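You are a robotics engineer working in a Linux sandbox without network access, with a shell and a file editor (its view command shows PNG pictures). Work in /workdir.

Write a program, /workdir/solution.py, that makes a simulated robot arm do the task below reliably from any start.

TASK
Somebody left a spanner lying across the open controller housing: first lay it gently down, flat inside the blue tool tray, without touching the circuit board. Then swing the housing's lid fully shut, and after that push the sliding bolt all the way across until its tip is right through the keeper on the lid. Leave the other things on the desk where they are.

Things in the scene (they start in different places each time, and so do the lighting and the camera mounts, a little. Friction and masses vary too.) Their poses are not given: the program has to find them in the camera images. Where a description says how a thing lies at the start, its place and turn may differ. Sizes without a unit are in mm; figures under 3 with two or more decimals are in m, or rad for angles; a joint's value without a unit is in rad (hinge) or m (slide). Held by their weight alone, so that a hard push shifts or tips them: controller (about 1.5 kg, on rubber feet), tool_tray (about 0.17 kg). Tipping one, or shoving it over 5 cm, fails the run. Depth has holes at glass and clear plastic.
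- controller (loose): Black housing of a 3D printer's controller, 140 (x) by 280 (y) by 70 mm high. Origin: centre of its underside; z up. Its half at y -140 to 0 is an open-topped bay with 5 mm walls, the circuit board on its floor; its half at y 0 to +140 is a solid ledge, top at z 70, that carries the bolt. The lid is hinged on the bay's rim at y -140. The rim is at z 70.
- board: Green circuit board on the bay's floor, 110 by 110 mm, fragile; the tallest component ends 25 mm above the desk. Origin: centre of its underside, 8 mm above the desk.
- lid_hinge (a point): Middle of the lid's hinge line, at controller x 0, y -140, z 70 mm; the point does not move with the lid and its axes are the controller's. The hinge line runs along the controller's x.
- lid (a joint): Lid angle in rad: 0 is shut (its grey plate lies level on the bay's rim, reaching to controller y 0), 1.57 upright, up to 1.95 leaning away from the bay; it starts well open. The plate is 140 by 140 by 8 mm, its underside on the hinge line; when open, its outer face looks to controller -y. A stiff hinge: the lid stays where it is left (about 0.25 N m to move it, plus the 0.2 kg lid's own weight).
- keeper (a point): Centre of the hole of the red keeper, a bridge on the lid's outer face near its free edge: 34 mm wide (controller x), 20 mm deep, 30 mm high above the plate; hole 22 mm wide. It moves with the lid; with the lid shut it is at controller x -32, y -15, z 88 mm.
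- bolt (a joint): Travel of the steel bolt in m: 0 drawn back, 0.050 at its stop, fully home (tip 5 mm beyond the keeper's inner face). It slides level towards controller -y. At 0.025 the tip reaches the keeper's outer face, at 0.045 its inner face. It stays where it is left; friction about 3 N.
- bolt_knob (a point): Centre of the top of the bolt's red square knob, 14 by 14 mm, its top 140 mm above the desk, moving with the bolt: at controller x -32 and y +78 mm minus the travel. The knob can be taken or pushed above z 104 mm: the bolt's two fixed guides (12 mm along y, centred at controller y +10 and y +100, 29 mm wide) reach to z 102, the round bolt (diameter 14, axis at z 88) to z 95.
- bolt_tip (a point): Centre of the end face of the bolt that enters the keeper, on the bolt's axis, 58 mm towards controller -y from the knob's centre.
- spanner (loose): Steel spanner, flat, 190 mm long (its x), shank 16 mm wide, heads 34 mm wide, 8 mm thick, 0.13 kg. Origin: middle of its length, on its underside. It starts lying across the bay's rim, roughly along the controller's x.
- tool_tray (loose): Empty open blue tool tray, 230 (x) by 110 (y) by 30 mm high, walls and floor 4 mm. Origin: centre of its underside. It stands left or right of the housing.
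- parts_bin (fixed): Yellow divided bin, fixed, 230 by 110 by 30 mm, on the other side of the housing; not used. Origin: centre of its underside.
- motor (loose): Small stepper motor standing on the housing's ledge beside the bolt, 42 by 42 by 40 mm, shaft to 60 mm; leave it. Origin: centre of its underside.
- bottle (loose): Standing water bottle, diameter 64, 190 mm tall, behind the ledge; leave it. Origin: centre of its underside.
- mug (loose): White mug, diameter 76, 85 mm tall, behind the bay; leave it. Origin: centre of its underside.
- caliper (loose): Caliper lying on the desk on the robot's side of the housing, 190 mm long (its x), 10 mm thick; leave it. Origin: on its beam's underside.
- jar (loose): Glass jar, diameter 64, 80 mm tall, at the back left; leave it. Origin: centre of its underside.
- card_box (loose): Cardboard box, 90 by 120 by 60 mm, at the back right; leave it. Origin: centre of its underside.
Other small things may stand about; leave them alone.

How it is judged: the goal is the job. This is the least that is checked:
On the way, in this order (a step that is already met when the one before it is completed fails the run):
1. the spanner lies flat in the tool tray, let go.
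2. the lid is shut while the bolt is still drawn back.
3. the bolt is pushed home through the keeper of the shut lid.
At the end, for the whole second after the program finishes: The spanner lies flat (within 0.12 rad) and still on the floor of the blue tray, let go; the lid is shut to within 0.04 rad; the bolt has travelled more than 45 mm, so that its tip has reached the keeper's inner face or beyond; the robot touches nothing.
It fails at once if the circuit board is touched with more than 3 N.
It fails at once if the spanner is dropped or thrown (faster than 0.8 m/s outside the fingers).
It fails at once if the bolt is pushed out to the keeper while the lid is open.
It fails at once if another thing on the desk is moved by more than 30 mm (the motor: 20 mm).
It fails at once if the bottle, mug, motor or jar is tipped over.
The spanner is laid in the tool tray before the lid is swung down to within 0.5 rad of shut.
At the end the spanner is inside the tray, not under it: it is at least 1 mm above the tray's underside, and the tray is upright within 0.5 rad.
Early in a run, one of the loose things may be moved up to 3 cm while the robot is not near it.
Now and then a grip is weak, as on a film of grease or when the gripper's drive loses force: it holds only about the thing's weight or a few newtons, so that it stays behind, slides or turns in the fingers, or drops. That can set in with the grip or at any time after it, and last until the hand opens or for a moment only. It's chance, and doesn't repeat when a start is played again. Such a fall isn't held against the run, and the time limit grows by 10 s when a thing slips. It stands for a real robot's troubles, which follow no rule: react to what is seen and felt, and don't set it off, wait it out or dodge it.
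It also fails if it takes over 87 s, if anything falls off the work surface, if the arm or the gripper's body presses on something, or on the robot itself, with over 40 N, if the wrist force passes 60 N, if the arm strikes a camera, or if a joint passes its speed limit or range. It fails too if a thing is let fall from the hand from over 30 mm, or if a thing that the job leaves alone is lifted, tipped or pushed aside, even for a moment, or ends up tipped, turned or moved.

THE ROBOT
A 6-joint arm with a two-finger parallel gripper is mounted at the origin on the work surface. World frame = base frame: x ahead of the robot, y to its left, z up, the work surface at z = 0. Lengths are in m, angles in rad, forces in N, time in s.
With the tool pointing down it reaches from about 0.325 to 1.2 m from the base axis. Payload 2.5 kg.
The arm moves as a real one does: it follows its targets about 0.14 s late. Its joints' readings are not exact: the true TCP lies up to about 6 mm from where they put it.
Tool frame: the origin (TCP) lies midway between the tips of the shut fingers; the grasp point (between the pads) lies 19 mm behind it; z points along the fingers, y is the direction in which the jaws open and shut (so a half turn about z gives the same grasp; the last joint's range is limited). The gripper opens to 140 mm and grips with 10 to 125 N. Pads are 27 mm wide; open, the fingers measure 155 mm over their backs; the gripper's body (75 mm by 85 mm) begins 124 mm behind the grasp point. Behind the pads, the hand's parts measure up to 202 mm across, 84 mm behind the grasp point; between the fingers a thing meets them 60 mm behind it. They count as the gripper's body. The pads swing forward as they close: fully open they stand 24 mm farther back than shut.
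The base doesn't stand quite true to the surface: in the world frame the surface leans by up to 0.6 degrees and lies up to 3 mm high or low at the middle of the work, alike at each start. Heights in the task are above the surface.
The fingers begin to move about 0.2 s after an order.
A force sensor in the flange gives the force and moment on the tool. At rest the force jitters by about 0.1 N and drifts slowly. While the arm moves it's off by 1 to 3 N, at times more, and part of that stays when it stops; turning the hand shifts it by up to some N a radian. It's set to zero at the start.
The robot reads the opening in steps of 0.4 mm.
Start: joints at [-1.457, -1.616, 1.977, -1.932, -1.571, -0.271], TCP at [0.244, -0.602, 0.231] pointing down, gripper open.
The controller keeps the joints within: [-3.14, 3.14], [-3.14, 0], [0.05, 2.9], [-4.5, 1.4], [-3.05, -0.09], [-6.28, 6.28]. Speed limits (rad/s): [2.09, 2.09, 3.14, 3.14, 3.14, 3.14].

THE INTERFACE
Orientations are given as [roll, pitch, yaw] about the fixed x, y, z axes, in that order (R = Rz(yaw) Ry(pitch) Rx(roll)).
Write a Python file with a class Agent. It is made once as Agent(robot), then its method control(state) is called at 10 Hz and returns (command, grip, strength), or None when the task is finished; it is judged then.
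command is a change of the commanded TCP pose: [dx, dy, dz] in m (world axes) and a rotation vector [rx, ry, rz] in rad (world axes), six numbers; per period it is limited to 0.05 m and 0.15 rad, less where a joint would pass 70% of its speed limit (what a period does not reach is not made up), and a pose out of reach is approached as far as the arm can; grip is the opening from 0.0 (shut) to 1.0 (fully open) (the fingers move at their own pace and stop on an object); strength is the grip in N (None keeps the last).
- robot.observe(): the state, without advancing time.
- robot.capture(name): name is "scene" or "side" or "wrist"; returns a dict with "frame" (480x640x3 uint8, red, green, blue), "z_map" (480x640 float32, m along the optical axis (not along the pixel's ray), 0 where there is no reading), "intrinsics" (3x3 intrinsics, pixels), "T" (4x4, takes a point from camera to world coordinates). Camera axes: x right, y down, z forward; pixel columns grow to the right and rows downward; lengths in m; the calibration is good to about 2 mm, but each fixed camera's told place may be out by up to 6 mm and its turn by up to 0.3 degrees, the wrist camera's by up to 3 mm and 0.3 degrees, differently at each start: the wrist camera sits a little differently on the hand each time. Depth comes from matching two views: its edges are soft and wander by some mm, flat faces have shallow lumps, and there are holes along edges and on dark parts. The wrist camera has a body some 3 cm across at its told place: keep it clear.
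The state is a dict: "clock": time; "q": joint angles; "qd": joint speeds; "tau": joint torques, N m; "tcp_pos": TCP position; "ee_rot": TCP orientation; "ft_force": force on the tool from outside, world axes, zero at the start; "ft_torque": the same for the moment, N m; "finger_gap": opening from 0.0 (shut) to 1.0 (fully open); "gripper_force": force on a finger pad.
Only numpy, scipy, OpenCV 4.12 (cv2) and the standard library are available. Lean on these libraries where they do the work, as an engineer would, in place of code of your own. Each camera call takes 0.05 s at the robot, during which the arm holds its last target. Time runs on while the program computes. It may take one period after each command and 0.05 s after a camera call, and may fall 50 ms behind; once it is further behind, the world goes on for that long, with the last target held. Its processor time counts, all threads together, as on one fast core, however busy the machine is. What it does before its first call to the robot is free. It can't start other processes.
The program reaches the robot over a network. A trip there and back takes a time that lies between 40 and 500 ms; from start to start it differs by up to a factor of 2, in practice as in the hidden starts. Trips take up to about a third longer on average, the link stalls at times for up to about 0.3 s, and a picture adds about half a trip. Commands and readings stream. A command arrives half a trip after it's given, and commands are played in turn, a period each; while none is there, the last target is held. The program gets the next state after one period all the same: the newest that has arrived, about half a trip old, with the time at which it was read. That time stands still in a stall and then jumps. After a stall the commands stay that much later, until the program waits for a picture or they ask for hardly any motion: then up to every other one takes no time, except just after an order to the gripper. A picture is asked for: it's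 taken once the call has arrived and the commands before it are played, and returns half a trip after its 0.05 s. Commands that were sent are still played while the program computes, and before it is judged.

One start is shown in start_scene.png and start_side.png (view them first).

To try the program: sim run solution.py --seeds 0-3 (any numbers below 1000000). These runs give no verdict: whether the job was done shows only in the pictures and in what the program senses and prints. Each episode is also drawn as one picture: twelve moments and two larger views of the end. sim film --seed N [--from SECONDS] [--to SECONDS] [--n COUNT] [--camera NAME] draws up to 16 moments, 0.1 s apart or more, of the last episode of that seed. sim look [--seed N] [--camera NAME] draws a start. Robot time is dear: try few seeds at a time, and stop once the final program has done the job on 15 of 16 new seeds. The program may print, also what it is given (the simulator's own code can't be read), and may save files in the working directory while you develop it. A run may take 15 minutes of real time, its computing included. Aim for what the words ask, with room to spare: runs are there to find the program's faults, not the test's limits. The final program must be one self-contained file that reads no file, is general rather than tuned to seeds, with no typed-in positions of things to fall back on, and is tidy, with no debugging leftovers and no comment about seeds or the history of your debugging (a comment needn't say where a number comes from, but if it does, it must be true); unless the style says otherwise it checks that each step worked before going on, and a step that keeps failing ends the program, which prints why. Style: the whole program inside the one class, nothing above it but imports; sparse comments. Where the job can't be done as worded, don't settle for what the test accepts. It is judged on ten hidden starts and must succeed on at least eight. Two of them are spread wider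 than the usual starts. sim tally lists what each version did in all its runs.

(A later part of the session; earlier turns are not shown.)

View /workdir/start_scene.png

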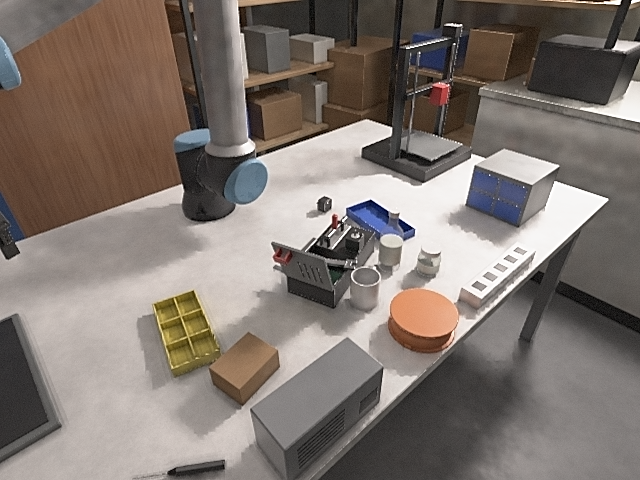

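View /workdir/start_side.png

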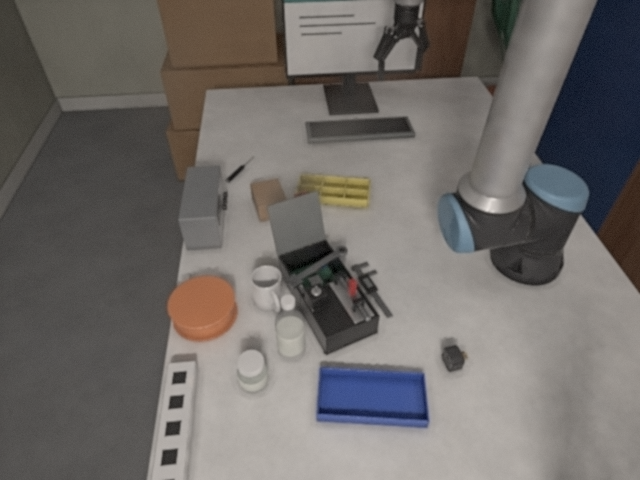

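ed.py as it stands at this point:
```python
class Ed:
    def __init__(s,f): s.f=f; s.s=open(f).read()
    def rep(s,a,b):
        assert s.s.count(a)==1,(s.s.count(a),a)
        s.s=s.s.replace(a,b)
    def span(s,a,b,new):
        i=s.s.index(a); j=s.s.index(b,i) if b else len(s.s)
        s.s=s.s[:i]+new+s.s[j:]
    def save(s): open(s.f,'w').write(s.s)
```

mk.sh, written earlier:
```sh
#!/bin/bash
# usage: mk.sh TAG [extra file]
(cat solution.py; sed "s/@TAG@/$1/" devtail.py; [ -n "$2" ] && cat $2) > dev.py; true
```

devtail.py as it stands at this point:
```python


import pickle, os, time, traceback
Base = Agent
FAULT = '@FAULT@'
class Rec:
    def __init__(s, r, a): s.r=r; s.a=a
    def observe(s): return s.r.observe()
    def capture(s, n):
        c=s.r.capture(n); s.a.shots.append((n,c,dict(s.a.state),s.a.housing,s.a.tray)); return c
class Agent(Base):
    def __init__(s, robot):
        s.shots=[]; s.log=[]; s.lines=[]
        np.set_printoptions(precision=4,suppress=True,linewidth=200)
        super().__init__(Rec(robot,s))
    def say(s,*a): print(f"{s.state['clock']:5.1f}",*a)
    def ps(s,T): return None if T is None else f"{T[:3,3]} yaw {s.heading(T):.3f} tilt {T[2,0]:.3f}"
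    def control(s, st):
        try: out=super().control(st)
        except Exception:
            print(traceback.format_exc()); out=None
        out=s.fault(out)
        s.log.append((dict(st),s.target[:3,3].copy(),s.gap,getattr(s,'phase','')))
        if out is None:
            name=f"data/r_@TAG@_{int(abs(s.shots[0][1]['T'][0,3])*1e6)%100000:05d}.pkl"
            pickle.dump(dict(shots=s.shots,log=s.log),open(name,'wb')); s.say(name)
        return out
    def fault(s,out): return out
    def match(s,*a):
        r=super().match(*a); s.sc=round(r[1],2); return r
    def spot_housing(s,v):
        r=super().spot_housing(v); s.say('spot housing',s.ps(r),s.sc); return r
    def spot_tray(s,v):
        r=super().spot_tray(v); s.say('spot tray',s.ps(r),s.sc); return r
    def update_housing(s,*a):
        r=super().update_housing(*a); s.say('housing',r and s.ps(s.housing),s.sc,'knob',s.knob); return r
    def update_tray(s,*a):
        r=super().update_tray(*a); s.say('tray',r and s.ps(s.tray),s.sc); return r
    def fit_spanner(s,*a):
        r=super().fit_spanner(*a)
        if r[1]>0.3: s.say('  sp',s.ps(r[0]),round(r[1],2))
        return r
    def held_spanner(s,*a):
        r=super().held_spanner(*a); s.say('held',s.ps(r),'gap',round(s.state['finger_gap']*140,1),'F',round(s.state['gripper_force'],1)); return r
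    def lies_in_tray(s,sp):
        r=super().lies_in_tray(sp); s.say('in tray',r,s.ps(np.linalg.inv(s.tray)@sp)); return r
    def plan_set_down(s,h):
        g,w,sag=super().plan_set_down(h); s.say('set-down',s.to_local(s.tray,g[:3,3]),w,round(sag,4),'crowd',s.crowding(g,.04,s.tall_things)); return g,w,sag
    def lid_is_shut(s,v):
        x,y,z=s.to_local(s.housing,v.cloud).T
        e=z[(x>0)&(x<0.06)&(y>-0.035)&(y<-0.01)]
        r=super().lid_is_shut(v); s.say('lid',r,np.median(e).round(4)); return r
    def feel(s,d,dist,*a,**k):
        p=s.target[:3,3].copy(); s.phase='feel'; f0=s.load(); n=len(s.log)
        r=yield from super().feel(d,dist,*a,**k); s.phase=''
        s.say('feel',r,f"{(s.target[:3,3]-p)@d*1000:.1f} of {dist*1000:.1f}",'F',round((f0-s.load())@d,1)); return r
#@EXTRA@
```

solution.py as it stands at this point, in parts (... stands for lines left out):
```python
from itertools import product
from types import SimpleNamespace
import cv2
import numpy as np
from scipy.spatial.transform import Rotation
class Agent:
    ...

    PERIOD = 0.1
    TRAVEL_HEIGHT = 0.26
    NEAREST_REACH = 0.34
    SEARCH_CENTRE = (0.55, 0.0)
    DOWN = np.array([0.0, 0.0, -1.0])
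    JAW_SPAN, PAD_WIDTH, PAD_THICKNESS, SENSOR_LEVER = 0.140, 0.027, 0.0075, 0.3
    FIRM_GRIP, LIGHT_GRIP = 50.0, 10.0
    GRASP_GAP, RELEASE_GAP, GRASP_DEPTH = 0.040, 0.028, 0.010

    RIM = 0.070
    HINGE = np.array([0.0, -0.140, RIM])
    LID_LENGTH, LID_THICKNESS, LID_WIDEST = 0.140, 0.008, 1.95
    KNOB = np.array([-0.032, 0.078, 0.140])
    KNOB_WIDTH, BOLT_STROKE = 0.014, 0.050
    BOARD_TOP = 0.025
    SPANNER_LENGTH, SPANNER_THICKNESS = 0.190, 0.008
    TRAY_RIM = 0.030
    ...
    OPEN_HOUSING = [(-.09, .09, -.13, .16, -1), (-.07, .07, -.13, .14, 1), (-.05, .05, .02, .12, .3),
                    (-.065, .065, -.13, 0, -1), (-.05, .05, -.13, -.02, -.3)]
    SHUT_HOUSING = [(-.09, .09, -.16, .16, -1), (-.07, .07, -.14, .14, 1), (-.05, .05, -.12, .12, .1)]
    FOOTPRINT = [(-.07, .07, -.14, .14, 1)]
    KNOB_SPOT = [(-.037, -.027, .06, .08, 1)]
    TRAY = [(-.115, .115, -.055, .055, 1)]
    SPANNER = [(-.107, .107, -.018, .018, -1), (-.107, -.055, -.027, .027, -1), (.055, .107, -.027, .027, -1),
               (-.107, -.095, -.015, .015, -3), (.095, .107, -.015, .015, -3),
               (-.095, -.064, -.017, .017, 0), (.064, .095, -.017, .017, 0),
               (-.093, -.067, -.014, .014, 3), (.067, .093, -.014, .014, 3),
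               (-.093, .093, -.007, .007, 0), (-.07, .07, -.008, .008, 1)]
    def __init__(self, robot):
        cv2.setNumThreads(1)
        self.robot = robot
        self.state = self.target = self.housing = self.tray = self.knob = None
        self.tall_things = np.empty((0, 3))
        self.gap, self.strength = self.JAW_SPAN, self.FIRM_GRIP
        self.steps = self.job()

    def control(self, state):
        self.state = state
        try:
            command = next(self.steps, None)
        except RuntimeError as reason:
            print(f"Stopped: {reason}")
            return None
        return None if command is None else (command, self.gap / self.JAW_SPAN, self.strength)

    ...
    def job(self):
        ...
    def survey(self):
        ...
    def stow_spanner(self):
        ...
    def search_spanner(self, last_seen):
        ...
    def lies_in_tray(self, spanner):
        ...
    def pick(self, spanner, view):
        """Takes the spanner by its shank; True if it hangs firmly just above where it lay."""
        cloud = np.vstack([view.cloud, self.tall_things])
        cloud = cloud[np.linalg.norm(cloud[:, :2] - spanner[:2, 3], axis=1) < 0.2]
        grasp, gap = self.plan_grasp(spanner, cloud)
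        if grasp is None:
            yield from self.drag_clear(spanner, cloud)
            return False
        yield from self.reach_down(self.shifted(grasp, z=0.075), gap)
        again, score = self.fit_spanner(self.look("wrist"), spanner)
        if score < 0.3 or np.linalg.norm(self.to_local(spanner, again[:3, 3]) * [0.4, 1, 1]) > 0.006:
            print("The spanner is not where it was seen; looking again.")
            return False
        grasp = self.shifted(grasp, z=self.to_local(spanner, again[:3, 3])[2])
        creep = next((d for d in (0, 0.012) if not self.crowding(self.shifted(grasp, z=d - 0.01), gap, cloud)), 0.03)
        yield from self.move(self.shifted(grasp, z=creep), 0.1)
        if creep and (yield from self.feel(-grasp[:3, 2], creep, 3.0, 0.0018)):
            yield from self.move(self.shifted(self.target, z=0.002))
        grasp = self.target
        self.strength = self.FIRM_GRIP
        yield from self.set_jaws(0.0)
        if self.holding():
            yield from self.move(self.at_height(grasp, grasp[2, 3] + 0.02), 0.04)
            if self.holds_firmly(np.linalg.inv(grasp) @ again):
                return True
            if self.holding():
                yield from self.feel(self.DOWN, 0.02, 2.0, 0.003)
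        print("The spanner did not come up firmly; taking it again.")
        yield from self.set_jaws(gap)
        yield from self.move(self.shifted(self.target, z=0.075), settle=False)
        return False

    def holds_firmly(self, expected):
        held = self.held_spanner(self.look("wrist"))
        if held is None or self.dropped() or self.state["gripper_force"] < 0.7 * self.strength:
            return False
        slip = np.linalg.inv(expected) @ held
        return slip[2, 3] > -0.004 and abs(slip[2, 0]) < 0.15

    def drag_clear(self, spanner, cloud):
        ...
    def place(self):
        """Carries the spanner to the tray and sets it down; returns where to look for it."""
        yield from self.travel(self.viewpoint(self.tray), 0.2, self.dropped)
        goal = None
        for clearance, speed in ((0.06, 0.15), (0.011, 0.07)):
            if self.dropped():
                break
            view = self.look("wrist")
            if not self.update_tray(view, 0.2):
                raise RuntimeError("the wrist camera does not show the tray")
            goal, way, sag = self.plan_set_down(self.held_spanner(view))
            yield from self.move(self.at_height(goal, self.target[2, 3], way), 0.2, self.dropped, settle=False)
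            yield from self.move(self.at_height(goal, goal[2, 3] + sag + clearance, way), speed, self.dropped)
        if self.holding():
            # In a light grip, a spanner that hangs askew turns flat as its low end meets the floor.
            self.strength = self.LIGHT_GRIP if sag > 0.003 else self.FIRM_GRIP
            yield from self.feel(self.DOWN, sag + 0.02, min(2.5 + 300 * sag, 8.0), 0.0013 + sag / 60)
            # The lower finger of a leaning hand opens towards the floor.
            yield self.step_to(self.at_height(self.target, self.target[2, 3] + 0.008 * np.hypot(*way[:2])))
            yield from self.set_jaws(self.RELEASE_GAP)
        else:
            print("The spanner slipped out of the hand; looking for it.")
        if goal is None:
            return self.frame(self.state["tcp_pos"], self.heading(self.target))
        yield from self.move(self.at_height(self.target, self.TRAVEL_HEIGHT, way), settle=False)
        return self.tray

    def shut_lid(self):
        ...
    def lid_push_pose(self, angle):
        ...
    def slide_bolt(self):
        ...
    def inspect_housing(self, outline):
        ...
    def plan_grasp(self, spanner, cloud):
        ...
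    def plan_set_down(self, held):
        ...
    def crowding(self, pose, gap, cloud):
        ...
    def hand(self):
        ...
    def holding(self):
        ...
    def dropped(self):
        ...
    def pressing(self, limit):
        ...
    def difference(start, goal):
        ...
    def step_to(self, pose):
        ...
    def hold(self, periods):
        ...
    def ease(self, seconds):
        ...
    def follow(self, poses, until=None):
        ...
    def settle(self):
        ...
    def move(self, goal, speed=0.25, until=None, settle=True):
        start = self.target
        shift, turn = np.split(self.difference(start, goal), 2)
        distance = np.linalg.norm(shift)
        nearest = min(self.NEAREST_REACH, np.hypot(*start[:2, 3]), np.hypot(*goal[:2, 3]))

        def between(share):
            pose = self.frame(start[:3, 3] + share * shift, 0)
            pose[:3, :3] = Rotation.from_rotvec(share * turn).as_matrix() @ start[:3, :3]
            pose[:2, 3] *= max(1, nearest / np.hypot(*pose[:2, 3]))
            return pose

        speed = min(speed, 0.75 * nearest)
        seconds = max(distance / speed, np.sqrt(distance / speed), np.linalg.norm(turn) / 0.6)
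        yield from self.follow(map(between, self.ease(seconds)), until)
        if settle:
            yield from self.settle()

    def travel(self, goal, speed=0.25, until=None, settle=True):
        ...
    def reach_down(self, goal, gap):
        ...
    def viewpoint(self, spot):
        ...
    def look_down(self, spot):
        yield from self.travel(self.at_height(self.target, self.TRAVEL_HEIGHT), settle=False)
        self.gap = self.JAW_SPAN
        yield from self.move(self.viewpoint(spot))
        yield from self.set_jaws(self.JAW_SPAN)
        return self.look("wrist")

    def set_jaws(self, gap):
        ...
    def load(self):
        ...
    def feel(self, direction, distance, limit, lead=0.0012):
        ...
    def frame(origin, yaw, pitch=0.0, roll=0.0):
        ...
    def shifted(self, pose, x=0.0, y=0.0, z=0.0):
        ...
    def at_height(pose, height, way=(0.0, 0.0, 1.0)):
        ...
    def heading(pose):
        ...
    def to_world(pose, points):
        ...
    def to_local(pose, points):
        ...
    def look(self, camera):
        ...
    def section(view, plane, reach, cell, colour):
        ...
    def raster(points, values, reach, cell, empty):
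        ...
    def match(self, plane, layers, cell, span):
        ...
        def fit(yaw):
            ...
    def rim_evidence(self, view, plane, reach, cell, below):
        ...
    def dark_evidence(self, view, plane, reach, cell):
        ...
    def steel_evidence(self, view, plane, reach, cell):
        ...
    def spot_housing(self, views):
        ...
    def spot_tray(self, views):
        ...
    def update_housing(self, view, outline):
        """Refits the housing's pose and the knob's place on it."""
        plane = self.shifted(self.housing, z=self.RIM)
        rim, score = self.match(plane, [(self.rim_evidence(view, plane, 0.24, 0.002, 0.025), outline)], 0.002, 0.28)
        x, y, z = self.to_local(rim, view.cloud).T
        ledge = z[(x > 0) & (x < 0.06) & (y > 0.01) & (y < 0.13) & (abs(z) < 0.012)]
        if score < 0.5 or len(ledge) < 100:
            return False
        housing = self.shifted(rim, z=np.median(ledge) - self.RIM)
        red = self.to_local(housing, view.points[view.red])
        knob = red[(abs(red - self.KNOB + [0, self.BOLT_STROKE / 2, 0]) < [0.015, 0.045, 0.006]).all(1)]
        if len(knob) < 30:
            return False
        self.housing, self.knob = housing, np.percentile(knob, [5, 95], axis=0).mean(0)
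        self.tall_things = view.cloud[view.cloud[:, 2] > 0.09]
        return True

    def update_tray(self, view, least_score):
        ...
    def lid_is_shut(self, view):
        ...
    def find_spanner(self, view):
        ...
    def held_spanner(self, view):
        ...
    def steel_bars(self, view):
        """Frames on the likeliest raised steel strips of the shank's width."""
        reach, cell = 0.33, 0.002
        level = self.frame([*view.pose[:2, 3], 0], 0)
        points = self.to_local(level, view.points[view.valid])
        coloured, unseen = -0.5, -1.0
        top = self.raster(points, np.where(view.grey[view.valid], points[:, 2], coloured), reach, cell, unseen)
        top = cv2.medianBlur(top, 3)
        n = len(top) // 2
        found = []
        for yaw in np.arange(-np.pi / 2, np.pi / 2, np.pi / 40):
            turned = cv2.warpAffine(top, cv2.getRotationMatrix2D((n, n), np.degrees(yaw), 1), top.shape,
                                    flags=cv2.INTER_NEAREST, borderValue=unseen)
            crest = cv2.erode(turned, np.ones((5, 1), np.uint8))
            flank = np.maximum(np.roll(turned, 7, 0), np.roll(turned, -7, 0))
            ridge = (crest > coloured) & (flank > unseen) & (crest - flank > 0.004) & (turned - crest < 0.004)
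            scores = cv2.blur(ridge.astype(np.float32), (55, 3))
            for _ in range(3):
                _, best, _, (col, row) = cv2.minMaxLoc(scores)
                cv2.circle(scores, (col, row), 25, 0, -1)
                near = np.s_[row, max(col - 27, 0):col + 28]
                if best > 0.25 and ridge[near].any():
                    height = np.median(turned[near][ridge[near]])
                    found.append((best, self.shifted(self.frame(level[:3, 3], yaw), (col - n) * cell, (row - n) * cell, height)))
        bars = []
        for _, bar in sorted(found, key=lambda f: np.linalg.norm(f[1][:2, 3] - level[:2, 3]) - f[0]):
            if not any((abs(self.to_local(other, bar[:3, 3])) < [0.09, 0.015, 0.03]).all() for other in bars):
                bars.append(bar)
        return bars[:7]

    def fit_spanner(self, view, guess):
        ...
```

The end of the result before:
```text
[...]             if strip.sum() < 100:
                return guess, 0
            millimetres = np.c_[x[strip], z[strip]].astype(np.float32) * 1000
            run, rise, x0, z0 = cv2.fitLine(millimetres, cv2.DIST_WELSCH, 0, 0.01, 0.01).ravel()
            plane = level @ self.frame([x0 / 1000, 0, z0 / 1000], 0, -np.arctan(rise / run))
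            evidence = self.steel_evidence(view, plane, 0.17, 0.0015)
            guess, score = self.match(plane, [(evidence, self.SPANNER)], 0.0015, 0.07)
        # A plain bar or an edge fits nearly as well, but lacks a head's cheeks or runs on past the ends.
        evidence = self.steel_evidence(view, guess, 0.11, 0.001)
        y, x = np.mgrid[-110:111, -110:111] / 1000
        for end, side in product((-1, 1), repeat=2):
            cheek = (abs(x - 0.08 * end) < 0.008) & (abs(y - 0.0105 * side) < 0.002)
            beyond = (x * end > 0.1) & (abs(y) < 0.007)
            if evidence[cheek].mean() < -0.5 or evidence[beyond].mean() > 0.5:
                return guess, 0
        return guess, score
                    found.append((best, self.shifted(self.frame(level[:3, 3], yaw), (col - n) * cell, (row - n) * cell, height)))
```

```bash
cd /workdir; python3 - <<'E'
from ed import Ed
e=Ed('solution.py')
e.rep("    FIRM_GRIP, LIGHT_GRIP = 50.0, 10.0\n","    GRIP_FORCE = 50.0\n")
e.rep("self.gap, self.strength = self.JAW_SPAN, self.FIRM_GRIP","self.gap = self.JAW_SPAN")
e.rep("        self.strength = self.FIRM_GRIP\n","")
e.span("            # In a light grip","            # The lower finger",'''            # A spanner that hangs askew needs a firmer push to turn flat between the pads.
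            yield from self.feel(self.DOWN, sag + 0.02, 2.5 if sag < 0.003 else 14.0, 0.0013 + sag / 100)
''')
e.s=e.s.replace("self.strength","self.GRIP_FORCE")
e.rep("if score < 0.5 or len(ledge)","if score < 0.4 or len(ledge)")
e.rep("            turned = cv2.warpAffine(top,","            axes = self.frame(level[:3, 3], yaw)\n            turned = cv2.warpAffine(top,")
e.rep("self.shifted(self.frame(level[:3, 3], yaw), (col","self.shifted(axes, (col")
e.rep("    def holds_firmly(self, expected):\n","    def holds_firmly(self, expected):\n")
e.save()
E
awk 'length>120' solution.py
cat > x_behind.py <<'E'
    n=0; m=0
    def set_jaws(s,gap):
        if gap==0 and s.n==0 and s.target[2,3]<0.09:
            s.n=1; yield from s.move(s.shifted(s.target,z=0.0085))
        yield from super().set_jaws(gap)
    def feel(s,d,dist,limit,*a):
        if limit==1.0 and s.m==0:
            s.m=1; s.say('skip last push'); return False
        p=s.target[:3,3].copy(); r=yield from super().feel(d,dist,limit,*a); s.say('feel',r,limit,round((s.target[:3,3]-p)@d*1000,1)); return r
E
F='  sp \|spot\|False 0\.\|drawn'
sed 's/@P@/-0.8/' x_tilt.py > x.py; ./mk.sh tilt x.py; sim run dev.py --seeds 23 | grep -v "$F"
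./mk.sh beh x_behind.py; sed -i 's/^    def feel(s,d,dist,\*a,\*\*k):/    def feel0(s,d,dist,*a,**k):/' dev.py; sim run dev.py --seeds 26 | grep -v "$F"
```

```text
seed 23: ran (35.95 s, 1.69 s of it while the program computed)
  peaks (forces smoothed over 0.04 s; joint_speed as a share of its limit): {'wrist_N': 13.02, 'joint_speed': 0.66}
  printed:
      4.2 housing [0.5354 0.0165 0.0002] yaw 0.130 tilt 0.000 0.72 knob [-0.0317  0.0713  0.1383]
      4.2 in tray False [ 0.0392 -0.547   0.0786] yaw -0.032 tilt 0.000
      4.2 grasp [ 0.5396 -0.0582  0.0698] yaw 0.137 tilt 0.717 0.04
     10.3 held [-0.0105 -0.003  -0.0026] yaw 0.030 tilt -0.743 gap 0.0 F 0.0
    The spanner did not come up firmly; taking it again.
     14.2 housing [0.5354 0.0165 0.0002] yaw 0.130 tilt 0.000 0.7 knob [-0.0306  0.07    0.1379]
     14.2 in tray False [ 0.0419 -0.5512  0.0783] yaw -0.032 tilt -0.000
     14.2 grasp [ 0.5401 -0.0623  0.0683] yaw 0.137 tilt 0.000 0.04
     19.5 held [ 0.0026 -0.003   0.01  ] yaw 0.030 tilt 0.002 gap 12.6 F 50.0
     23.9 tray [0.4199 0.452  0.0021] yaw 0.169 tilt 0.000 0.75
     23.9 held [ 0.0039 -0.003   0.01  ] yaw 0.030 tilt -0.004 gap 12.6 F 50.0
     23.9 set-down [-0.0039  0.003   0.    ] [0. 0. 1.] 0.0004 crowd 0
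     26.6 tray [0.4212 0.4563 0.0029] yaw 0.149 tilt 0.000 0.48
     26.6 held [ 0.0027 -0.003   0.0097] yaw 0.030 tilt 0.001 gap 12.6 F 50.0
     26.6 set-down [-0.0027  0.003   0.    ] [0. 0. 1.] 0.0001 crowd 0
     31.7 feel True 13.0 of 20.1 F 13.8
     34.2 tray [0.4195 0.454  0.0021] yaw 0.149 tilt 0.000 0.75
     34.2 in tray True [0.0005 0.0018 0.0077] yaw 0.008 tilt 0.005
     34.2 SPANNER STOWED
    Done: spanner in the tray, lid shut, bolt home.
     34.2 data/r_tilt_23964.pkl
1 run
seed 26: ran (65.03 s, 1.88 s of it while the program computed)
  peaks (forces smoothed over 0.04 s; joint_speed as a share of its limit): {'wrist_N': 34.52, 'joint_speed': 0.39}
  printed:
      4.4 housing [ 0.4714  0.0649 -0.0032] yaw 0.030 tilt 0.000 0.74 knob [-0.032   0.0663  0.1382]
      4.4 in tray False [0.0708 0.4723 0.0746] yaw -0.059 tilt -0.000
     10.0 held [ 0.0019 -0.0015  0.002 ] yaw 0.020 tilt -0.001 gap 11.5 F 50.3
     12.0 feel True 2.0 11.5
    The spanner did not come up firmly; taking it again.
     14.7 housing [ 0.4714  0.0649 -0.0032] yaw 0.030 tilt 0.000 0.71 knob [-0.0319  0.0661  0.1382]
     14.7 in tray False [0.0708 0.4721 0.0741] yaw -0.059 tilt 0.003
     20.1 held [ 0.0027 -0.0015  0.0105] yaw 0.030 tilt 0.000 gap 12.6 F 49.9
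     24.1 tray [ 0.4316 -0.4792  0.0001] yaw 0.029 tilt 0.000 0.65
     24.1 held [ 0.0027 -0.0015  0.0101] yaw 0.020 tilt 0.006 gap 12.6 F 49.9
     24.1 set-down [-0.0027  0.0015  0.    ] [0. 0. 1.] 0.0006 crowd 0
     26.9 tray [ 0.4296 -0.4792  0.0017] yaw 0.029 tilt 0.000 0.47
     26.9 held [ 0.0019 -0.0015  0.0092] yaw 0.020 tilt 0.007 gap 12.6 F 49.9
     26.9 set-down [-0.0019  0.0015  0.    ] [0. 0. 1.] 0.0007 crowd 0
     32.1 feel True 2.5 11.2
     34.8 tray [ 0.4296 -0.4792  0.0001] yaw 0.029 tilt 0.000 0.72
     34.8 in tray True [-0.0011  0.002   0.0076] yaw 0.001 tilt 0.007
     37.7 housing [ 0.4714  0.0649 -0.0034] yaw 0.030 tilt 0.000 0.81 knob [-0.032   0.0668  0.1381]
     46.5 feel True 4.0 5.9
     48.5 housing [ 0.4714  0.0649 -0.0033] yaw 0.030 tilt 0.000 0.89 knob [-0.0321  0.0669  0.1383]
     48.5 lid True 0.0777
     53.4 feel False 6.0 42.9
     53.4 skip last push
     55.7 housing [ 0.4714  0.0649 -0.0033] yaw 0.030 tilt 0.000 0.91 knob [-0.032   0.033   0.1381]
    The bolt is not home; pushing again.
     59.0 feel False 6.0 9.0
     61.2 feel True 1.0 4.9
     63.5 housing [ 0.4714  0.0649 -0.0033] yaw 0.030 tilt 0.000 0.91 knob [-0.0322  0.0282  0.1379]
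     63.5 lid True 0.0779
    Done: spanner in the tray, lid shut, bolt home.
     63.5 data/r_beh_28110.pkl
1 run
```

```bash
cd /workdir; python3 - <<'E'
from ed import Ed
e=Ed('solution.py')
e.rep("self.feel(self.DOWN, 0.02, 2.0, 0.003)","self.feel(self.DOWN, 0.02, 2.0, 0.0018)")
e.rep("np.linalg.norm(turn) / 0.6)","np.linalg.norm(turn / [0.35, 0.35, 0.6]))")
e.save()
E
F='  sp \|spot\|False 0\.\|drawn'
sed 's/@P@/0.75/' x_tilt.py > x.py; ./mk.sh tilt x.py; sim run dev.py --seeds 19 | grep -v "$F"; sed -n 268,385p solution.py
```

```text
seed 19: ran (33.84 s, 1.47 s of it while the program computed)
  peaks (forces smoothed over 0.04 s; joint_speed as a share of its limit): {'wrist_N': 20.08, 'joint_speed': 0.35}
  printed:
      4.2 housing [ 0.5004 -0.02   -0.002 ] yaw 0.100 tilt 0.000 0.72 knob [-0.0308  0.0787  0.1383]
      4.2 in tray False [0.0557 0.4192 0.076 ] yaw -0.026 tilt 0.004
      4.2 grasp [ 0.5054 -0.0758  0.067 ] yaw -0.197 tilt -0.682 0.04
     10.9 held [-0.0013  0.      0.0136] yaw 0.013 tilt 0.665 gap 13.0 F 50.3
     14.6 tray [ 0.4048 -0.4657  0.0014] yaw -0.191 tilt 0.000 0.67
     14.6 held [-0.0003  0.      0.0128] yaw 0.000 tilt 0.685 gap 13.0 F 50.2
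     14.6 set-down [-0.0059 -0.      0.0065] [ 0. -0.  1.] 0.0239 crowd 0
     17.9 tray [ 0.3969 -0.4641  0.0029] yaw -0.191 tilt 0.000 0.57
     17.9 held [-0.0001 -0.0015  0.0141] yaw 0.041 tilt 0.667 gap 13.0 F 50.3
     17.9 set-down [-0.0067  0.0015  0.0065] [ 0. -0.  1.] 0.0217 crowd 0
     28.6 feel True 33.5 of 41.7 F 19.3
     32.1 tray [ 0.4028 -0.4653  0.0011] yaw -0.191 tilt 0.000 0.7
     32.1 in tray True [-0.0098  0.0023  0.0077] yaw -0.005 tilt 0.011
     32.1 SPANNER STOWED
    Done: spanner in the tray, lid shut, bolt home.
     32.1 data/r_tilt_46298.pkl
1 run
            held, slope, pitch = self.frame([0, 0, self.GRASP_DEPTH], 0), np.pi / 2, 0.0
        else:
            slope = np.arcsin(held[2, 0])
            pitch = 0.0 if abs(slope) < 0.025 else np.clip(slope, -0.5, 0.5)
        options = []
        for side, (across, roll) in product((1, -1), ((0, 0), (0.015, 0), (0.015, 0.13), (0.012, 0.26), (0.008, 0.4))):
            lean = self.frame([0, 0, 0], self.heading(self.tray), roll=-side * roll)
            goal = lean @ self.frame([0, 0, 0], 0, pitch)
            centre = self.to_world(self.tray, [0, side * across, self.SPANNER_THICKNESS])
            goal[:3, 3] = centre - goal[:3, :3] @ held[:3, 3]
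            goal[2, 3] = max(goal[2, 3], self.tray[2, 3] + self.PAD_WIDTH / 2 * abs(np.sin(pitch))) + 0.016 * roll
            cost = self.crowding(goal, self.GRASP_GAP, self.tall_things) + across * 100 + roll * 40
            options.append((cost, goal, lean[:3, 2]))
        _, goal, way = min(options, key=lambda o: o[0])
        return goal, way, self.SPANNER_LENGTH / 2 * abs(np.sin(slope - pitch))

    def crowding(self, pose, gap, cloud):
        """How many points the hand would sweep through on its way down to the pose."""
        x, y, z = self.to_local(pose, cloud).T
        width = np.interp(z, [0.058, 0.082, 0.155], [gap / 2 + 0.011, gap / 2 + 0.036, 0.068])
        depth = np.interp(z, [0.058, 0.065, 0.13, 0.14], [0.016, 0.023, 0.023, 0.042])
        between_pads = (abs(y) < gap / 2 - 0.002) & (z < 0.055)
        return np.count_nonzero((z > 0.005) & (abs(x) < depth) & (abs(y) < width) & ~between_pads)

    # Motion

    def hand(self):
        pose = self.frame(self.state["tcp_pos"], 0)
        pose[:3, :3] = Rotation.from_euler("xyz", self.state["ee_rot"]).as_matrix() * [1, -1, -1]
        return pose

    def holding(self):
        return 0.002 < self.state["finger_gap"] * self.JAW_SPAN < self.GRASP_GAP - 0.003

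    def dropped(self):
        return not self.holding()

    def pressing(self, limit):
        rest = self.state["ft_force"]
        return lambda: np.linalg.norm(self.state["ft_force"] - rest) > limit

    @staticmethod
    def difference(start, goal):
        return np.r_[goal[:3, 3] - start[:3, 3], Rotation.from_matrix(goal[:3, :3] @ start[:3, :3].T).as_rotvec()]

    def step_to(self, pose):
        command = self.difference(self.target, pose)
        self.target = pose
        return command

    def hold(self, periods):
        for _ in range(periods):
            yield np.zeros(6)

    def ease(self, seconds):
        periods = max(int(np.ceil(seconds / self.PERIOD)), 1)
        return (1 - np.cos(np.pi * np.arange(1, periods + 1) / periods)) / 2

    def follow(self, poses, until=None):
        for pose in poses:
            if until and until():
                return False
            yield self.step_to(pose)
        return True

    def settle(self):
        deadline = self.state["clock"] + 2.0
        while np.linalg.norm(self.difference(self.hand(), self.target) * [1, 1, 1, .2, .2, .2]) > 0.0008:
            if self.state["clock"] > deadline:
                raise RuntimeError("the arm does not reach its target")
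            yield from self.hold(1)

    def move(self, goal, speed=0.25, until=None, settle=True):
        start = self.target
        shift, turn = np.split(self.difference(start, goal), 2)
        distance = np.linalg.norm(shift)
        nearest = min(self.NEAREST_REACH, np.hypot(*start[:2, 3]), np.hypot(*goal[:2, 3]))

        def between(share):
            pose = self.frame(start[:3, 3] + share * shift, 0)
            pose[:3, :3] = Rotation.from_rotvec(share * turn).as_matrix() @ start[:3, :3]
            pose[:2, 3] *= max(1, nearest / np.hypot(*pose[:2, 3]))
            return pose

        speed = min(speed, 0.75 * nearest)
        seconds = max(distance / speed, np.sqrt(distance / speed), np.linalg.norm(turn / [0.35, 0.35, 0.6]))
        yield from self.follow(map(between, self.ease(seconds)), until)
        if settle:
            yield from self.settle()

    def travel(self, goal, speed=0.25, until=None, settle=True):
        if self.target[2, 3] < self.TRAVEL_HEIGHT - 0.001:
            yield from self.move(self.at_height(self.target, self.TRAVEL_HEIGHT), speed, until, settle=False)
        yield from self.move(goal, speed, until, settle)

    def reach_down(self, goal, gap):
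        self.gap = gap
        yield from self.travel(self.at_height(goal, self.TRAVEL_HEIGHT), settle=False)
        yield from self.set_jaws(gap)
        yield from self.move(goal, 0.18)

    def viewpoint(self, spot):
        pose = self.at_height(self.shifted(self.frame(spot[:3, 3], self.heading(spot)), x=-0.065), self.TRAVEL_HEIGHT)
        pose[:2, 3] *= max(1, self.NEAREST_REACH / np.hypot(*pose[:2, 3]))
        return pose

    def look_down(self, spot):
        yield from self.travel(self.at_height(self.target, self.TRAVEL_HEIGHT), settle=False)
        self.gap = self.JAW_SPAN
        yield from self.move(self.viewpoint(spot))
        yield from self.set_jaws(self.JAW_SPAN)
        return self.look("wrist")

    def set_jaws(self, gap):
        self.gap = gap
        deadline = self.state["clock"] + 2.0
        pressed = 0
        while abs(self.state["finger_gap"] * self.JAW_SPAN - gap) > 0.002 and pressed < 2:
```

```bash
cd /workdir; md5sum solution.py; sim run solution.py --seeds 1000-1007
```

```text
d8a247d1ce58d53ebc88cc09655804da  solution.py
seed 1000: ran (48.03 s, 1.48 s of it while the program computed)
  peaks (forces smoothed over 0.04 s; joint_speed as a share of its limit): {'wrist_N': 19.68, 'joint_speed': 0.37}
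  printed:
    Done: spanner in the tray, lid shut, bolt home.
seed 1001: ran (47.03 s, 1.57 s of it while the program computed)
  peaks (forces smoothed over 0.04 s; joint_speed as a share of its limit): {'wrist_N': 19.95, 'joint_speed': 0.34}
  printed:
    Done: spanner in the tray, lid shut, bolt home.
seed 1002: ran (48.45 s, 1.43 s of it while the program computed)
  peaks (forces smoothed over 0.04 s; joint_speed as a share of its limit): {'wrist_N': 25.75, 'joint_speed': 0.41}
  printed:
    Done: spanner in the tray, lid shut, bolt home.
seed 1003: ran (46.8 s, 1.47 s of it while the program computed)
  peaks (forces smoothed over 0.04 s; joint_speed as a share of its limit): {'wrist_N': 24.29, 'joint_speed': 0.44}
  printed:
    Done: spanner in the tray, lid shut, bolt home.
seed 1004: ran (47.96 s, 1.29 s of it while the program computed)
  peaks (forces smoothed over 0.04 s; joint_speed as a share of its limit): {'wrist_N': 15.79, 'joint_speed': 0.38}
  printed:
    Done: spanner in the tray, lid shut, bolt home.
seed 1005: ran (49.19 s, 1.38 s of it while the program computed)
  peaks (forces smoothed over 0.04 s; joint_speed as a share of its limit): {'wrist_N': 20.38, 'joint_speed': 0.42}
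  printed:
    Done: spanner in the tray, lid shut, bolt home.
seed 1006: ran (47.6 s, 1.43 s of it while the program computed)
  peaks (forces smoothed over 0.04 s; joint_speed as a share of its limit): {'wrist_N': 24.08, 'joint_speed': 0.43}
  printed:
    Done: spanner in the tray, lid shut, bolt home.
seed 1007: ran (46.97 s, 1.52 s of it while the program computed)
  peaks (forces smoothed over 0.04 s; joint_speed as a share of its limit): {'wrist_N': 21.63, 'joint_speed': 0.4}
  printed:
    Done: spanner in the tray, lid shut, bolt home.
seed 1000 drawn, picture: /workdir/pics/film_48_1000.png
seed 1001 drawn, picture: /workdir/pics/film_48_1001.png
seed 1002 drawn, picture: /workdir/pics/film_48_1002.png
seed 1003 drawn, picture: /workdir/pics/film_48_1003.png
seed 1004 drawn, picture: /workdir/pics/film_48_1004.png
seed 1005 drawn, picture: /workdir/pics/film_48_1005.png
seed 1006 drawn, picture: /workdir/pics/film_48_1006.png
seed 1007 drawn, picture: /workdir/pics/film_48_1007.png
8 run
```

```bash
cd /workdir; sim run solution.py --seeds 1008-1015; cat > ends.py <<'E'
import cv2,glob,sys,numpy as np
for name,seeds in (('m',range(1000,1008)),('m2',range(1008,1016))):
    ims=[]
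    for s in seeds:
        im=cv2.imread(glob.glob(f'pics/film_*_{s}.png')[-1])[675:].copy()
        im=np.hstack([im[:300,40:500],im[100:400,720:1120]]); cv2.putText(im,str(s),(5,290),0,.9,(0,0,255),2); ims.append(im)
    cv2.imwrite(name+'.png',np.vstack([np.hstack(ims[i:i+2]) for i in range(0,8,2)]))
E
python3 ends.py
```

View /workdir/m.png

View /workdir/m2.png

```text
seed 1008: ran (49.04 s, 1.45 s of it while the program computed)
  peaks (forces smoothed over 0.04 s; joint_speed as a share of its limit): {'wrist_N': 22.95, 'joint_speed': 0.4}
  printed:
    Done: spanner in the tray, lid shut, bolt home.
seed 1009: ran (44.85 s, 1.41 s of it while the program computed)
  peaks (forces smoothed over 0.04 s; joint_speed as a share of its limit): {'wrist_N': 18.38, 'joint_speed': 0.44}
  printed:
    Done: spanner in the tray, lid shut, bolt home.
seed 1010: ran (44.79 s, 1.39 s of it while the program computed)
  peaks (forces smoothed over 0.04 s; joint_speed as a share of its limit): {'wrist_N': 19.37, 'joint_speed': 0.45}
  printed:
    Done: spanner in the tray, lid shut, bolt home.
seed 1011: ran (45.83 s, 1.34 s of it while the program computed)
  peaks (forces smoothed over 0.04 s; joint_speed as a share of its limit): {'wrist_N': 20.78, 'joint_speed': 0.43}
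  printed:
    Done: spanner in the tray, lid shut, bolt home.
seed 1012: ran (48.5 s, 1.48 s of it while the program computed)
  peaks (forces smoothed over 0.04 s; joint_speed as a share of its limit): {'wrist_N': 15.65, 'joint_speed': 0.37}
  printed:
    Done: spanner in the tray, lid shut, bolt home.
seed 1013: ran (45.55 s, 1.48 s of it while the program computed)
  peaks (forces smoothed over 0.04 s; joint_speed as a share of its limit): {'wrist_N': 23.02, 'joint_speed': 0.39}
  printed:
    Done: spanner in the tray, lid shut, bolt home.
seed 1014: ran (49.62 s, 1.39 s of it while the program computed)
  peaks (forces smoothed over 0.04 s; joint_speed as a share of its limit): {'wrist_N': 22.4, 'joint_speed': 0.49}
  printed:
    Done: spanner in the tray, lid shut, bolt home.
seed 1015: ran (43.83 s, 1.46 s of it while the program computed)
  peaks (forces smoothed over 0.04 s; joint_speed as a share of its limit): {'wrist_N': 24.3, 'joint_speed': 0.35}
  printed:
    Done: spanner in the tray, lid shut, bolt home.
seed 1008 drawn, picture: /workdir/pics/film_56_1008.png
seed 1009 drawn, picture: /workdir/pics/film_56_1009.png
seed 1010 drawn, picture: /workdir/pics/film_56_1010.png
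seed 1011 drawn, picture: /workdir/pics/film_56_1011.png
seed 1012 drawn, picture: /workdir/pics/film_56_1012.png
seed 1013 drawn, picture: /workdir/pics/film_56_1013.png
seed 1014 drawn, picture: /workdir/pics/film_56_1014.png
seed 1015 drawn, picture: /workdir/pics/film_56_1015.png
8 run
```

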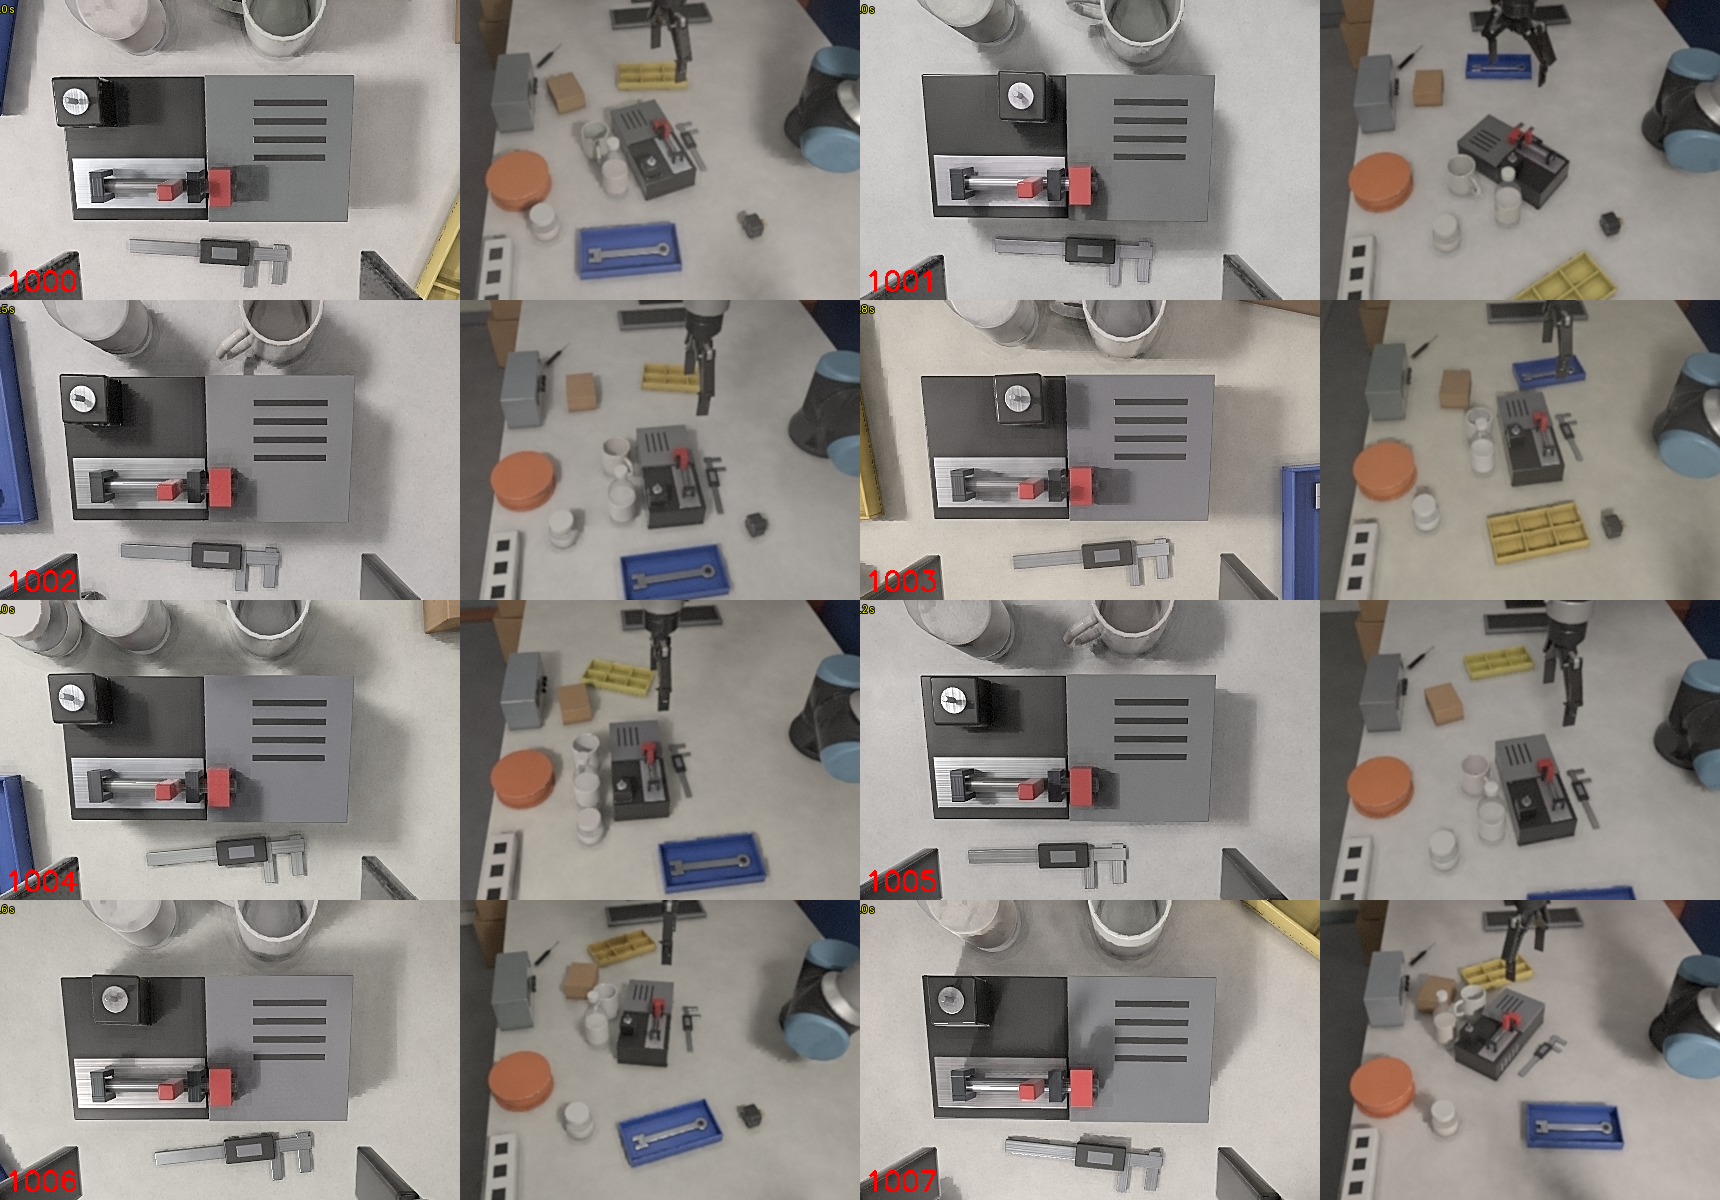

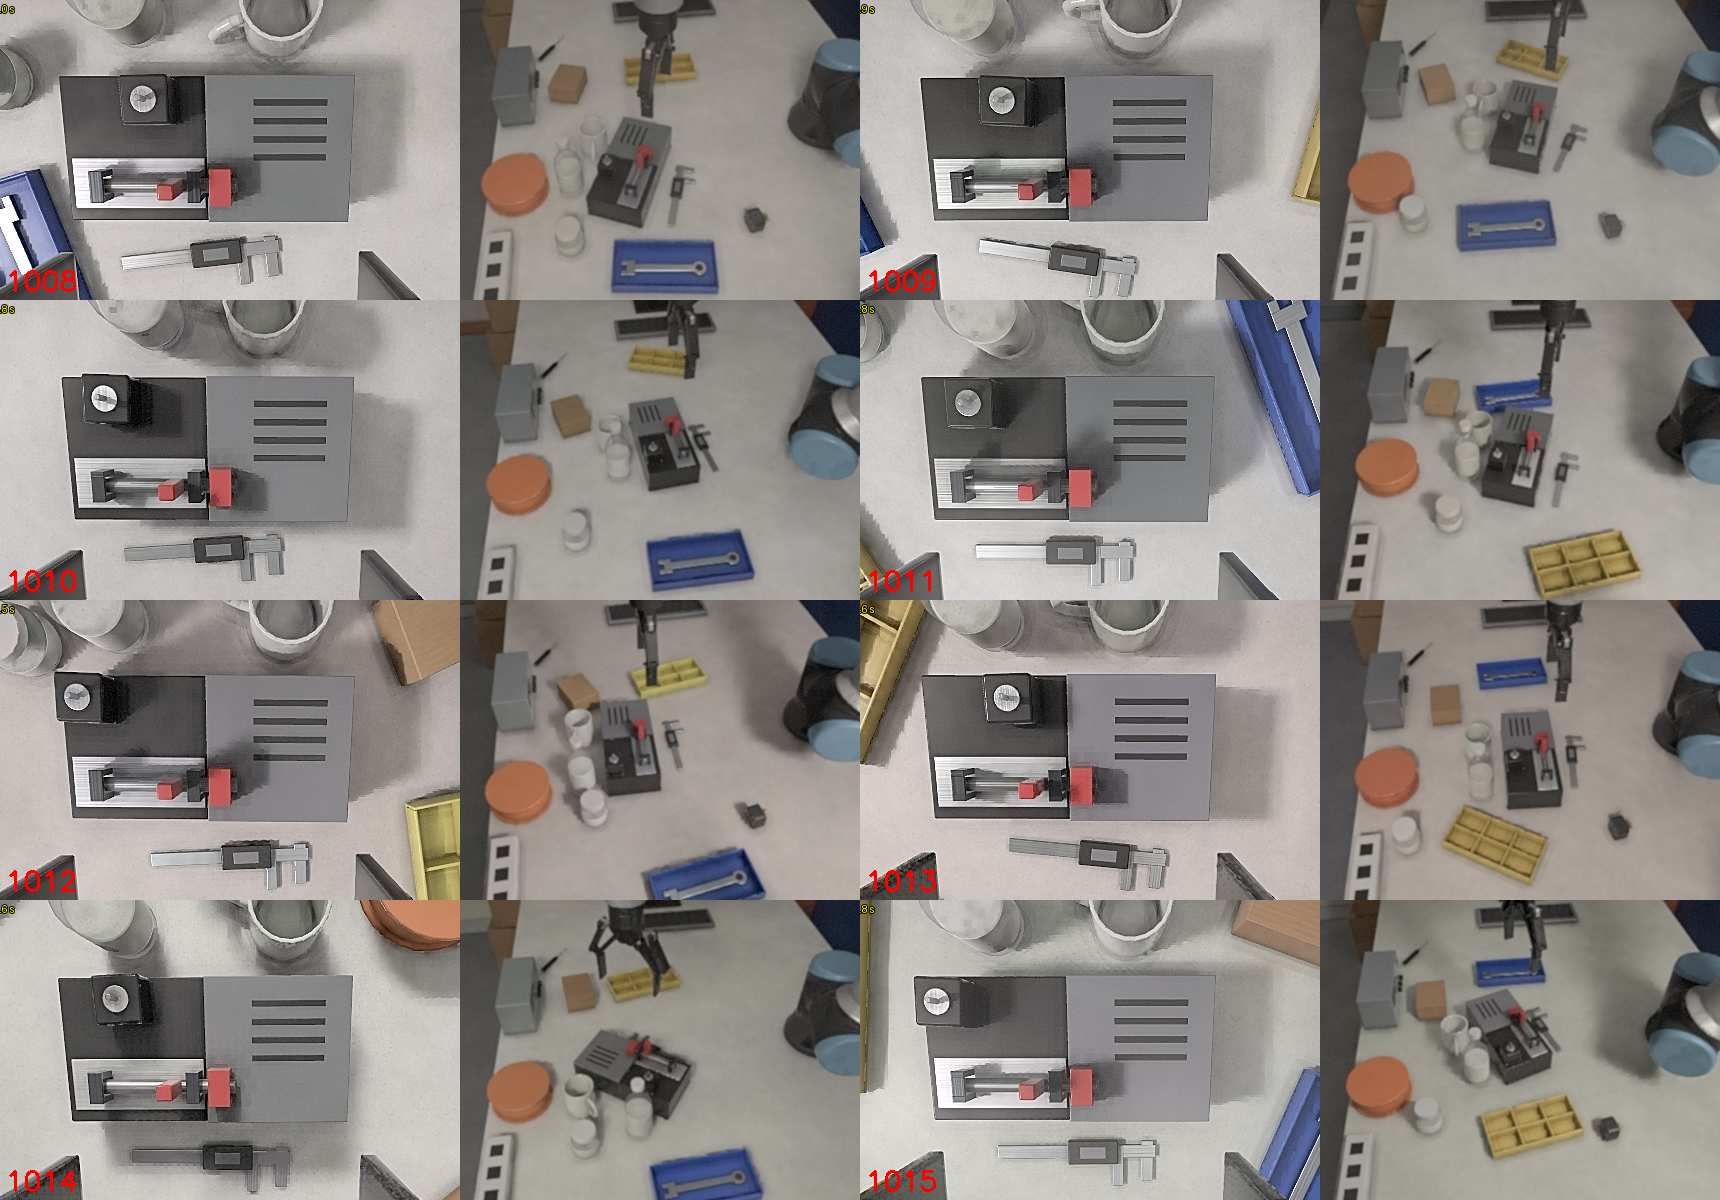

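View /workdir/pics/film_48_1005.png

```bash
cd /workdir; md5sum solution.py; sim tally | tail -30; wc -l solution.py; grep -n "open(\|pickle\|seed" solution.py; mkdir -p dev && mv dev.py devtail.py mk.sh probe*.py percep.py t[0-9]*.py an?.py x*.py ed.py off.py sh.py lg.py viz.py ends.py looks.txt m.png m2.png data dev/; rm -rf __pycache__; ls
```

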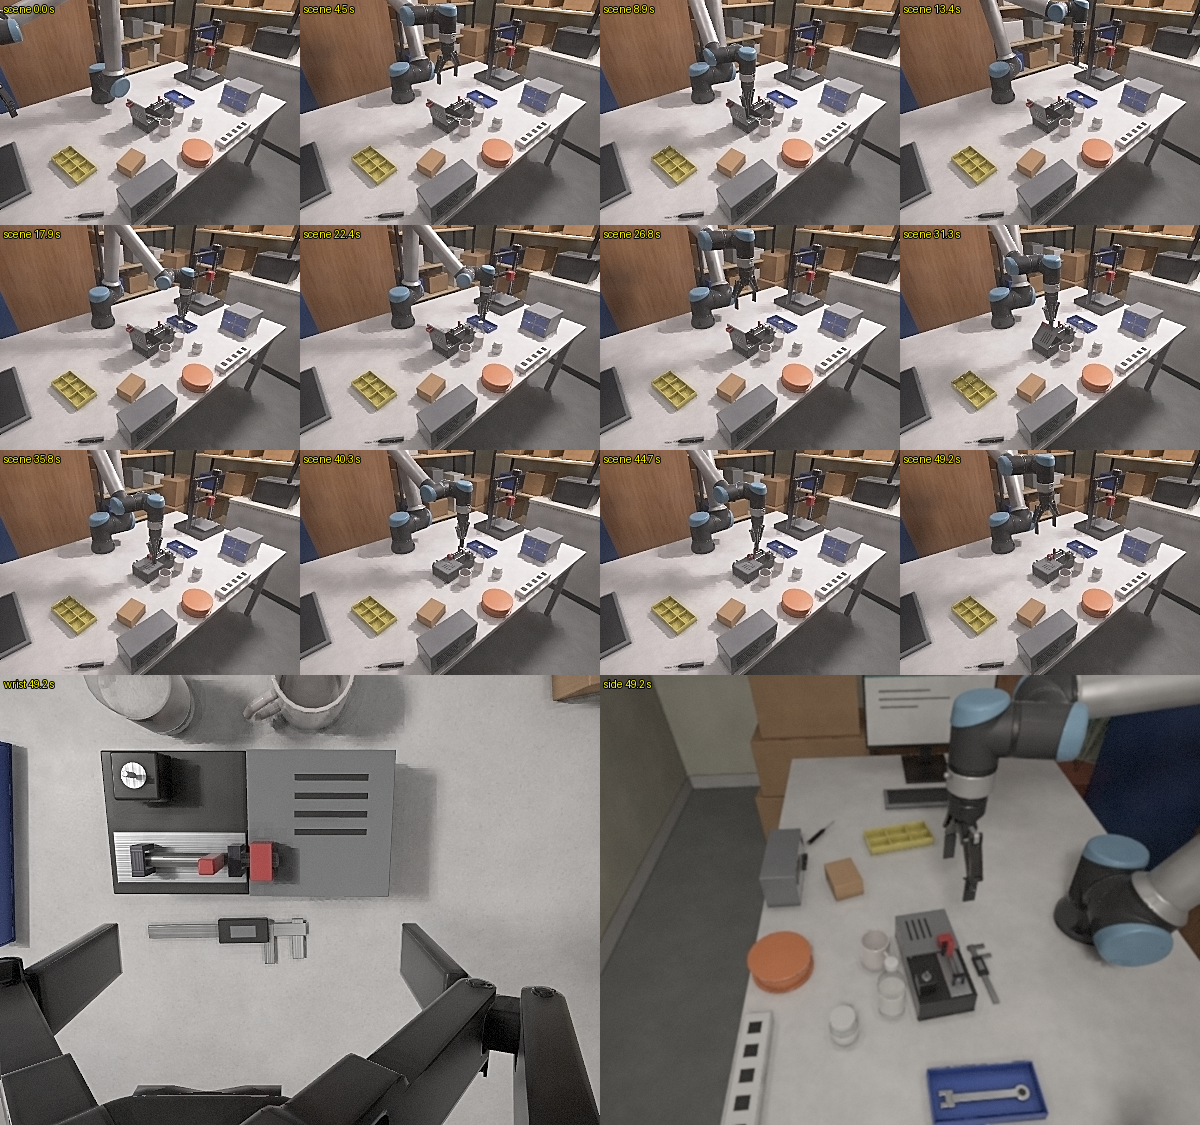

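```text
d8a247d1ce58d53ebc88cc09655804da  solution.py
versions 1-5: 18 runs
version 6, dev.py: 4 runs, on seeds 8-11; peak wrist force 61 N, highest fall 194 mm, largest shift of a thing to be left alone 0 mm
version 7, dev.py: 6 runs, on seeds 11,30,35,40-41,43; peak wrist force 26 N, highest fall 1 mm, largest shift of a thing to be left alone 1 mm
version 8, dev.py: 1 runs, on seeds 4; peak wrist force 1 N, highest fall 0 mm, largest shift of a thing to be left alone 0 mm
version 9, dev.py: 1 runs, on seeds 43; peak wrist force 18 N, highest fall 0 mm, largest shift of a thing to be left alone 0 mm
version 10, dev.py: 1 runs, on seeds 21; peak wrist force 29 N, highest fall 0 mm, largest shift of a thing to be left alone 0 mm
version 11, dev.py: 1 runs, on seeds 19; peak wrist force 5 N, highest fall 8 mm, largest shift of a thing to be left alone 0 mm
version 12, dev.py: 1 runs, on seeds 15; peak wrist force 10 N, highest fall 2 mm, largest shift of a thing to be left alone 0 mm
version 13, dev.py: 4 runs, on seeds 12-13,16,18; peak wrist force 18 N, highest fall 224 mm, largest shift of a thing to be left alone 0 mm
version 14, dev.py: 1 runs, on seeds 23; peak wrist force 13 N, highest fall 0 mm, largest shift of a thing to be left alone 0 mm
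version 15, dev.py: 1 runs, on seeds 26; peak wrist force 34 N, highest fall 0 mm, largest shift of a thing to be left alone 0 mm
version 16, dev.py: 1 runs, on seeds 19; peak wrist force 20 N, highest fall 3 mm, largest shift of a thing to be left alone 0 mm
version 17, solution.py as it stands: 16 runs, on seeds 1000-1015; peak wrist force 26 N, highest fall 1 mm, largest shift of a thing to be left alone 0 mm
652 solution.py
dev
pics
solution.py
start_scene.png
start_side.png
```

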